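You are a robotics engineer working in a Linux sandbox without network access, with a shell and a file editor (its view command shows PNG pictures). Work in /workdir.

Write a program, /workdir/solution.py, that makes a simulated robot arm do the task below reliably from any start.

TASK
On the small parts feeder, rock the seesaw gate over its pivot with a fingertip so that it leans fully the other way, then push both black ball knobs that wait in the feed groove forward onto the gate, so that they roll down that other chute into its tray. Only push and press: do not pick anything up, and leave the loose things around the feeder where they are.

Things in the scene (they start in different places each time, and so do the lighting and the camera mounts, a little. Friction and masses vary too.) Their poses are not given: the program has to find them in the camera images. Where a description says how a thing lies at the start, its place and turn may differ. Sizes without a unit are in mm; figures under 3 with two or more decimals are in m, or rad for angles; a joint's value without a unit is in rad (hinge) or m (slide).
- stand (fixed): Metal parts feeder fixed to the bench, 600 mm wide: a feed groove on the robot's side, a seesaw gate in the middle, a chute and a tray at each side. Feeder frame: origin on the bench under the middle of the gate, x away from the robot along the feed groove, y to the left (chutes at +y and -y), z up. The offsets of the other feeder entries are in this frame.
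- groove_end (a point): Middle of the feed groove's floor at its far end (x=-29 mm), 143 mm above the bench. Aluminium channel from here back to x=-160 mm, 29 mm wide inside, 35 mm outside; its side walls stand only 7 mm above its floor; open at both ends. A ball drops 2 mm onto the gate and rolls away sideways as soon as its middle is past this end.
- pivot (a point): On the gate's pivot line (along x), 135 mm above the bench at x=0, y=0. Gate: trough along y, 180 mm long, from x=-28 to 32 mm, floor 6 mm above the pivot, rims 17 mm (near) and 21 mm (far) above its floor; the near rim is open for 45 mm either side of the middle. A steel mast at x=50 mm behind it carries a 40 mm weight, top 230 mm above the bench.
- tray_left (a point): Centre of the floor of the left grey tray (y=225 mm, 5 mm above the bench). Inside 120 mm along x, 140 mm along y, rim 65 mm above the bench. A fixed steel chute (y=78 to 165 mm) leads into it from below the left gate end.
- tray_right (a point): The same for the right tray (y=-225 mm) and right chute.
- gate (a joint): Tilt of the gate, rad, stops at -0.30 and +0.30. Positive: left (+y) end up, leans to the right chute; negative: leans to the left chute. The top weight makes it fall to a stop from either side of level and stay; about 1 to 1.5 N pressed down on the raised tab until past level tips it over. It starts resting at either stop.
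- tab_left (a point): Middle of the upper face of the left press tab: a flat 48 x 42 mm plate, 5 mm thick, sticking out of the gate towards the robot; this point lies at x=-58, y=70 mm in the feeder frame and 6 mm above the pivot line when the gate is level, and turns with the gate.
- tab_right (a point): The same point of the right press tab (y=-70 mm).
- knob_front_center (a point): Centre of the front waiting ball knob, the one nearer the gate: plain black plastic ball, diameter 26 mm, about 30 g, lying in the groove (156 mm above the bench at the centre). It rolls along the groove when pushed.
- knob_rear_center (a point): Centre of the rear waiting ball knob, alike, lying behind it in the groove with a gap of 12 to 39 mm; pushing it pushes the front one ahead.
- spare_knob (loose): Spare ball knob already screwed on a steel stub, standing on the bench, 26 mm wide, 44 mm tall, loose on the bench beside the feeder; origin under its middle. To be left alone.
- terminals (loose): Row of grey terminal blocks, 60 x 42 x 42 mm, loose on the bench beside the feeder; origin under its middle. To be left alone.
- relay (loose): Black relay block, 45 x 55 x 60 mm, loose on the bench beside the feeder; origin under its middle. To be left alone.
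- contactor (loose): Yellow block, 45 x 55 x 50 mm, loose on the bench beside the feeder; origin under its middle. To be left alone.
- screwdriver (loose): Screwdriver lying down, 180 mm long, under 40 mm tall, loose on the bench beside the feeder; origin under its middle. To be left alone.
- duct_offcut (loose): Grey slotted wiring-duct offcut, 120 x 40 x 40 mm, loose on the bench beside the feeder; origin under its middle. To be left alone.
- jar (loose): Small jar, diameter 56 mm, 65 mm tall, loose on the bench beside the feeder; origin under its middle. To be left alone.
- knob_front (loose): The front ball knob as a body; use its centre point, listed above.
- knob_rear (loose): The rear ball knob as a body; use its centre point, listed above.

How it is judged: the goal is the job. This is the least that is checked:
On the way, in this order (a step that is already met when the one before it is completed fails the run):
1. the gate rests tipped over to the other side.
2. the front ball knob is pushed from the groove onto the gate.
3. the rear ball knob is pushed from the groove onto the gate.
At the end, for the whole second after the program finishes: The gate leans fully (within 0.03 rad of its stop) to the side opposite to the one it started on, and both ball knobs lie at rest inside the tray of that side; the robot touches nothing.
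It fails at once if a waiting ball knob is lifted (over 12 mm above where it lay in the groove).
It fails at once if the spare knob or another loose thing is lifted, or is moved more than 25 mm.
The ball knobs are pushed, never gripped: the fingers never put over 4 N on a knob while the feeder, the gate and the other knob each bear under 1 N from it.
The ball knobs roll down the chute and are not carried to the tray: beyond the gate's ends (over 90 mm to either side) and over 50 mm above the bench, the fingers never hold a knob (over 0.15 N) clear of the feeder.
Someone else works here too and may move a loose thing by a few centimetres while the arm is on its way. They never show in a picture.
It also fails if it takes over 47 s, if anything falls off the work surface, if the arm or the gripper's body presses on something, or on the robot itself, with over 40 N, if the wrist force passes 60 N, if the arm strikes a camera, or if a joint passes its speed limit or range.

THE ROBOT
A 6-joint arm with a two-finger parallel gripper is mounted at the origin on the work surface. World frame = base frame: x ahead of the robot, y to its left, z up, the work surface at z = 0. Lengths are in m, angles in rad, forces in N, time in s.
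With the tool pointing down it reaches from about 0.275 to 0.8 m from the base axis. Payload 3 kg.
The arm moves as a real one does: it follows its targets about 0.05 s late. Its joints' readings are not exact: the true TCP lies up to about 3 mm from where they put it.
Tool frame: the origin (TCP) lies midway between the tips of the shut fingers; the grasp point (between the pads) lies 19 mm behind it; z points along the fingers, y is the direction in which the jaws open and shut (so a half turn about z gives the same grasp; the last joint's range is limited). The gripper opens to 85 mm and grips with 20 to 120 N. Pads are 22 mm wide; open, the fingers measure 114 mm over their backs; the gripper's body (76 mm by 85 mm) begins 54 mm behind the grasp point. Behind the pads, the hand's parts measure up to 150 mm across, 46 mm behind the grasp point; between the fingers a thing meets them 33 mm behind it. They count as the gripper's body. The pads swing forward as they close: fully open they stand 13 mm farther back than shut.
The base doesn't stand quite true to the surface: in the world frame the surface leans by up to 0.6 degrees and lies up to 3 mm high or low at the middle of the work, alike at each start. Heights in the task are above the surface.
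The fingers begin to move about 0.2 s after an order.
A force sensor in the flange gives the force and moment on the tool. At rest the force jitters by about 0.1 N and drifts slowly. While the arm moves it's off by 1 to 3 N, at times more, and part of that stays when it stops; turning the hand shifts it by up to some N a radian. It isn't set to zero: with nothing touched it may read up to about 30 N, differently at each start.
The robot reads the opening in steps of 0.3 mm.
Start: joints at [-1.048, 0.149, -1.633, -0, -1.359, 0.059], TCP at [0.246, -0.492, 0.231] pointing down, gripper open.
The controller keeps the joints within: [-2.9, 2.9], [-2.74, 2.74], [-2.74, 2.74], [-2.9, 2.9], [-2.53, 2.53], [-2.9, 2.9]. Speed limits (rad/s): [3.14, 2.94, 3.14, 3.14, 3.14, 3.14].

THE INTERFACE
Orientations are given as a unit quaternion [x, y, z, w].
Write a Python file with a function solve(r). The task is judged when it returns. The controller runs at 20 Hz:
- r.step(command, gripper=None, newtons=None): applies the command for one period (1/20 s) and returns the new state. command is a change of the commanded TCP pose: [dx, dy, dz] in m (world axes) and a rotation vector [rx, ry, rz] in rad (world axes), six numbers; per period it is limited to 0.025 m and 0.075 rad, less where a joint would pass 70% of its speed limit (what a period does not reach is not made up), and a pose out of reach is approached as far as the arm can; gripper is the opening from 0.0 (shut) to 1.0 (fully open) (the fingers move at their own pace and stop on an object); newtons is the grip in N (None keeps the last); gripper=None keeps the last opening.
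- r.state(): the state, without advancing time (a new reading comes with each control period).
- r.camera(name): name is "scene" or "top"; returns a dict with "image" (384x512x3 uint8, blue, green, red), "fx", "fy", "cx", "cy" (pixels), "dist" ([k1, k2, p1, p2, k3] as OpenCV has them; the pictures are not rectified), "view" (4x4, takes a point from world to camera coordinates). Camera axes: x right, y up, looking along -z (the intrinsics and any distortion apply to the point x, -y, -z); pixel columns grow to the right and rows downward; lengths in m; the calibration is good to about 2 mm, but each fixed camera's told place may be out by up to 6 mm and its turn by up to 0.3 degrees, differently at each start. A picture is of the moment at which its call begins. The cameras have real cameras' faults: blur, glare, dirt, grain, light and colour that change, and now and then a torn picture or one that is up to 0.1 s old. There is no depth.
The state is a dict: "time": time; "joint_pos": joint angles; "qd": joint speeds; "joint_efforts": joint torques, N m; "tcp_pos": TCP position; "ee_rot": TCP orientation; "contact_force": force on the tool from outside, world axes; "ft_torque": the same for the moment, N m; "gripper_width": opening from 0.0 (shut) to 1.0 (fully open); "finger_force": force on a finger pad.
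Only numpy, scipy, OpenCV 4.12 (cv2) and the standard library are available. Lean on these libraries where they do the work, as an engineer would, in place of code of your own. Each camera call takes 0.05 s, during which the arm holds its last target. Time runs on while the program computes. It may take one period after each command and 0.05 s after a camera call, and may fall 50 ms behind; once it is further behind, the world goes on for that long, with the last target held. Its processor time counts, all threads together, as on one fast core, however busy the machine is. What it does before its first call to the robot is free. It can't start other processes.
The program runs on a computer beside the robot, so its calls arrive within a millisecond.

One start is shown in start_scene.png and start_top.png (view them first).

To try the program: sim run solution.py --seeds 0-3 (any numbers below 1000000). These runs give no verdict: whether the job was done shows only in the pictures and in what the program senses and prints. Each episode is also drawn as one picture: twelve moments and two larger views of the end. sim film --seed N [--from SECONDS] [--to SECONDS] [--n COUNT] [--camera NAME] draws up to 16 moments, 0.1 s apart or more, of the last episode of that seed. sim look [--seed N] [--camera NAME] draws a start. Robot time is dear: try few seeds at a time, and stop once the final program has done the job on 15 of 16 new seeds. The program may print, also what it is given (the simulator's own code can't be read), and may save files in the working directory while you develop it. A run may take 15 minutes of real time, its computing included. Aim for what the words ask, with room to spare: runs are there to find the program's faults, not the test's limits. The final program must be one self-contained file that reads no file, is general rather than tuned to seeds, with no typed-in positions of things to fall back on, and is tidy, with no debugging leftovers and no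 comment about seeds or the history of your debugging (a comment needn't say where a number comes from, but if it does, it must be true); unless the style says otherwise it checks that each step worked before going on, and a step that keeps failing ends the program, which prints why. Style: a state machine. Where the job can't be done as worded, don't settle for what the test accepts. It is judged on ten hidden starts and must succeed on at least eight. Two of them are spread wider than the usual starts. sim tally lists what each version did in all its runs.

View /workdir/start_scene.png

View /workdir/start_top.png

```bash
cd /workdir; ls -la; sim --help; sim run --help; sim look --help; sim film --help; nproc; python3 -c "import cv2,scipy;print(cv2.__version__,scipy.__version__)"
```

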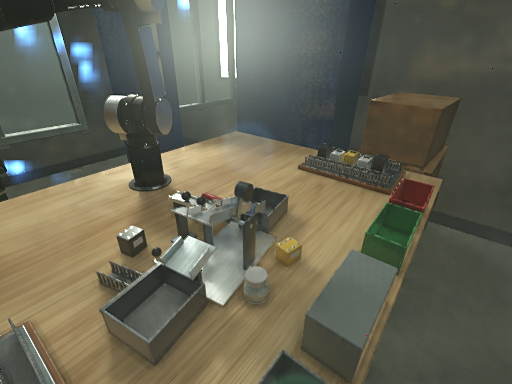

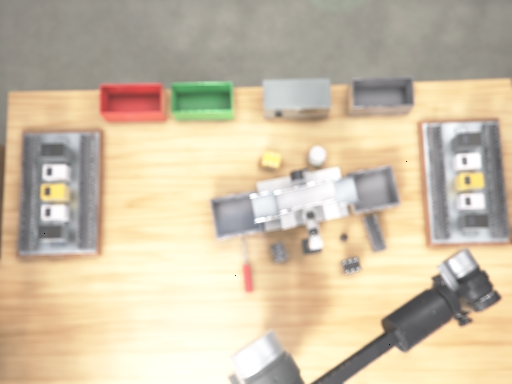

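```text
total 456
drwxr-xr-x  3 agent agent   4096 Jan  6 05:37 .
drwxr-xr-x 23 root  root    4096 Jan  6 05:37 ..
drwxr-xr-x  2 agent agent   4096 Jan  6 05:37 pics
-rw-r--r--  1 agent agent 265581 Jan  1  1970 start_scene.png
-rw-r--r--  1 agent agent 186992 Jan  1  1970 start_top.png
usage: sim [-h] {run,look,film,tally} ...

positional arguments:
  {run,look,film,tally}

options:
  -h, --help            show this help message and exit
usage: sim run [-h] [--seeds SEEDS] [--film] program

positional arguments:
  program

options:
  -h, --help     show this help message and exit
  --seeds SEEDS
  --film
usage: sim look [-h] [--seed SEED] [--camera CAMERA]

options:
  -h, --help       show this help message and exit
  --seed SEED
  --camera CAMERA
usage: sim film [-h] [--seed SEED] [--from START] [--to STOP] [--n N]
                [--camera CAMERA]

options:
  -h, --help       show this help message and exit
  --seed SEED
  --from START
  --to STOP
  --n N
  --camera CAMERA
4
4.12.0 1.16.1
```

```bash
cd /workdir; ls pics; sim tally; python3 -c "
import cv2
a=cv2.imread('start_scene.png')[160:370,90:320];b=cv2.imread('start_top.png')[130:300,200:410]
cv2.imwrite('/tmp/a.png',cv2.resize(a,None,fx=5,fy=5,interpolation=cv2.INTER_CUBIC));cv2.imwrite('/tmp/b.png',cv2.resize(b,None,fx=5,fy=5,interpolation=cv2.INTER_CUBIC))"; sim look --seed 1; ls pics
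```

View /tmp/a.png

View /tmp/b.png

```text
no runs yet
picture: /workdir/pics/look_1.png
look_1.png
```

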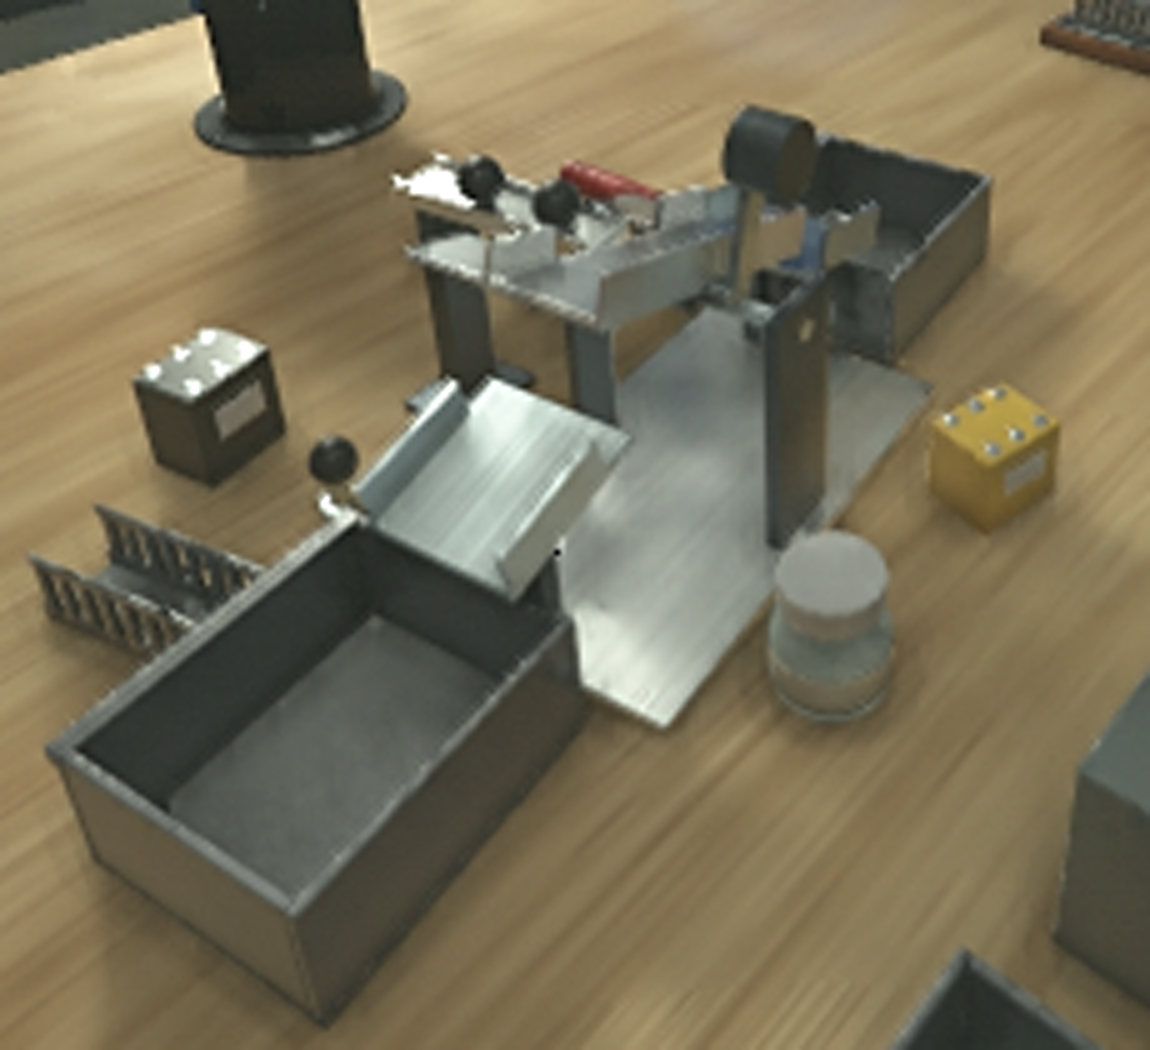

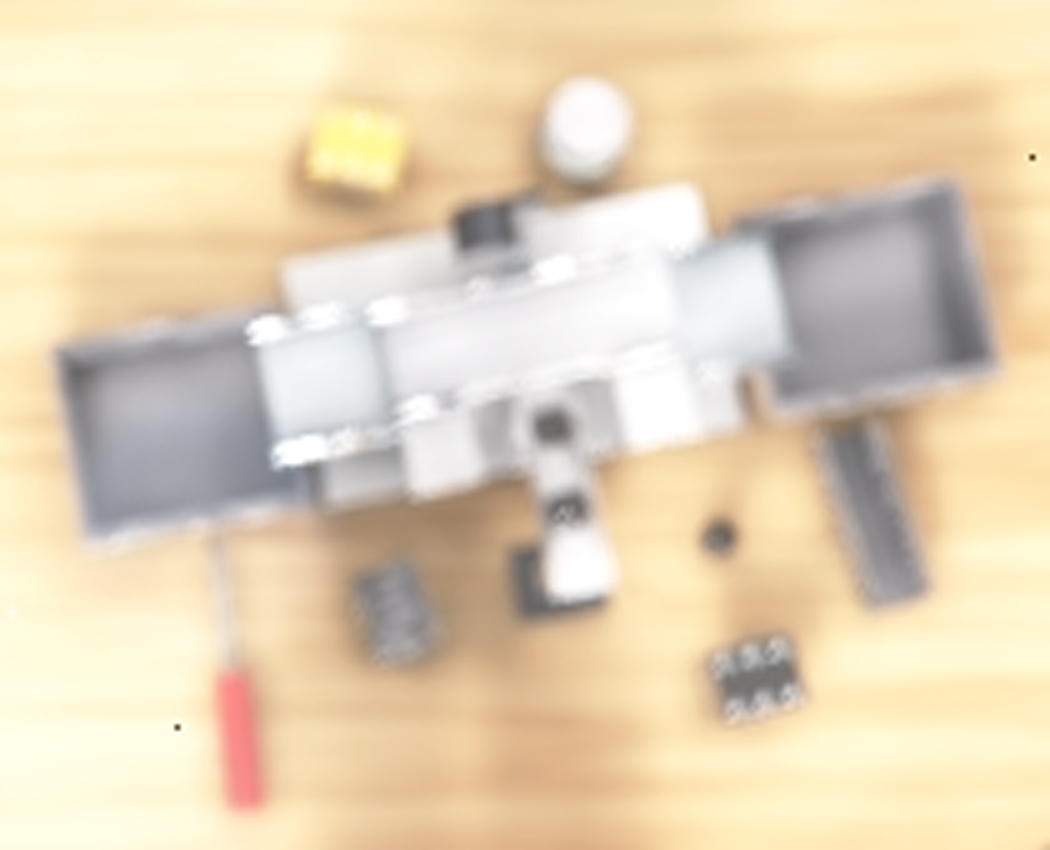

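```bash
cd /workdir; mkdir -p data; cat > capture.py <<'E'
import numpy as np, pickle, hashlib
def solve(r):
    d={'scene':[],'top':[]}
    for i in range(5):
        for n in d: d[n].append(r.camera(n))
    h=hashlib.md5(np.asarray(d['top'][0]['view']).tobytes()).hexdigest()[:6]
    d['state']=r.state()
    pickle.dump(d,open(f'data/{h}.pkl','wb'))
    print(h)
E
time sim run capture.py --seeds 0-11; ls data pics
```

View /workdir/pics/look_1.png

```text
seed 0: ran (1.8 s)
  peaks (forces smoothed over 0.04 s; joint_speed as a share of its limit): {'wrist_N': 0.02, 'joint_speed': 0.0}
  printed:
    18d3af
seed 1: ran (1.8 s)
  peaks (forces smoothed over 0.04 s; joint_speed as a share of its limit): {'wrist_N': 0.02, 'joint_speed': 0.0}
  printed:
    dda872
seed 2: ran (1.8 s)
  peaks (forces smoothed over 0.04 s; joint_speed as a share of its limit): {'wrist_N': 0.02, 'joint_speed': 0.0}
  printed:
    0a0aac
seed 3: ran (1.8 s)
  peaks (forces smoothed over 0.04 s; joint_speed as a share of its limit): {'wrist_N': 0.02, 'joint_speed': 0.0}
  printed:
    a14ee7
seed 4: ran (1.8 s)
  peaks (forces smoothed over 0.04 s; joint_speed as a share of its limit): {'wrist_N': 0.02, 'joint_speed': 0.0}
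  printed:
    398fad
seed 5: ran (1.8 s)
  peaks (forces smoothed over 0.04 s; joint_speed as a share of its limit): {'wrist_N': 0.02, 'joint_speed': 0.0}
  printed:
    f24280
seed 6: ran (1.8 s)
  peaks (forces smoothed over 0.04 s; joint_speed as a share of its limit): {'wrist_N': 0.02, 'joint_speed': 0.0}
  printed:
    086c9b
seed 7: ran (1.8 s)
  peaks (forces smoothed over 0.04 s; joint_speed as a share of its limit): {'wrist_N': 0.02, 'joint_speed': 0.0}
  printed:
    b0b879
seed 8: ran (1.8 s)
  peaks (forces smoothed over 0.04 s; joint_speed as a share of its limit): {'wrist_N': 0.02, 'joint_speed': 0.0}
  printed:
    dc28f8
seed 9: ran (1.8 s)
  peaks (forces smoothed over 0.04 s; joint_speed as a share of its limit): {'wrist_N': 0.02, 'joint_speed': 0.0}
  printed:
    a98722
seed 10: ran (1.8 s)
  peaks (forces smoothed over 0.04 s; joint_speed as a share of its limit): {'wrist_N': 0.02, 'joint_speed': 0.0}
  printed:
    5052fc
seed 11: ran (1.8 s)
  peaks (forces smoothed over 0.04 s; joint_speed as a share of its limit): {'wrist_N': 0.02, 'joint_speed': 0.0}
  printed:
    3cb795
12 run
data:
086c9b.pkl
0a0aac.pkl
18d3af.pkl
398fad.pkl
3cb795.pkl
5052fc.pkl
a14ee7.pkl
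a98722.pkl
b0b879.pkl
dc28f8.pkl
dda872.pkl
f24280.pkl

pics:
look_1.png

real	0m15.889s
user	0m0.029s
sys	0m0.000s
```

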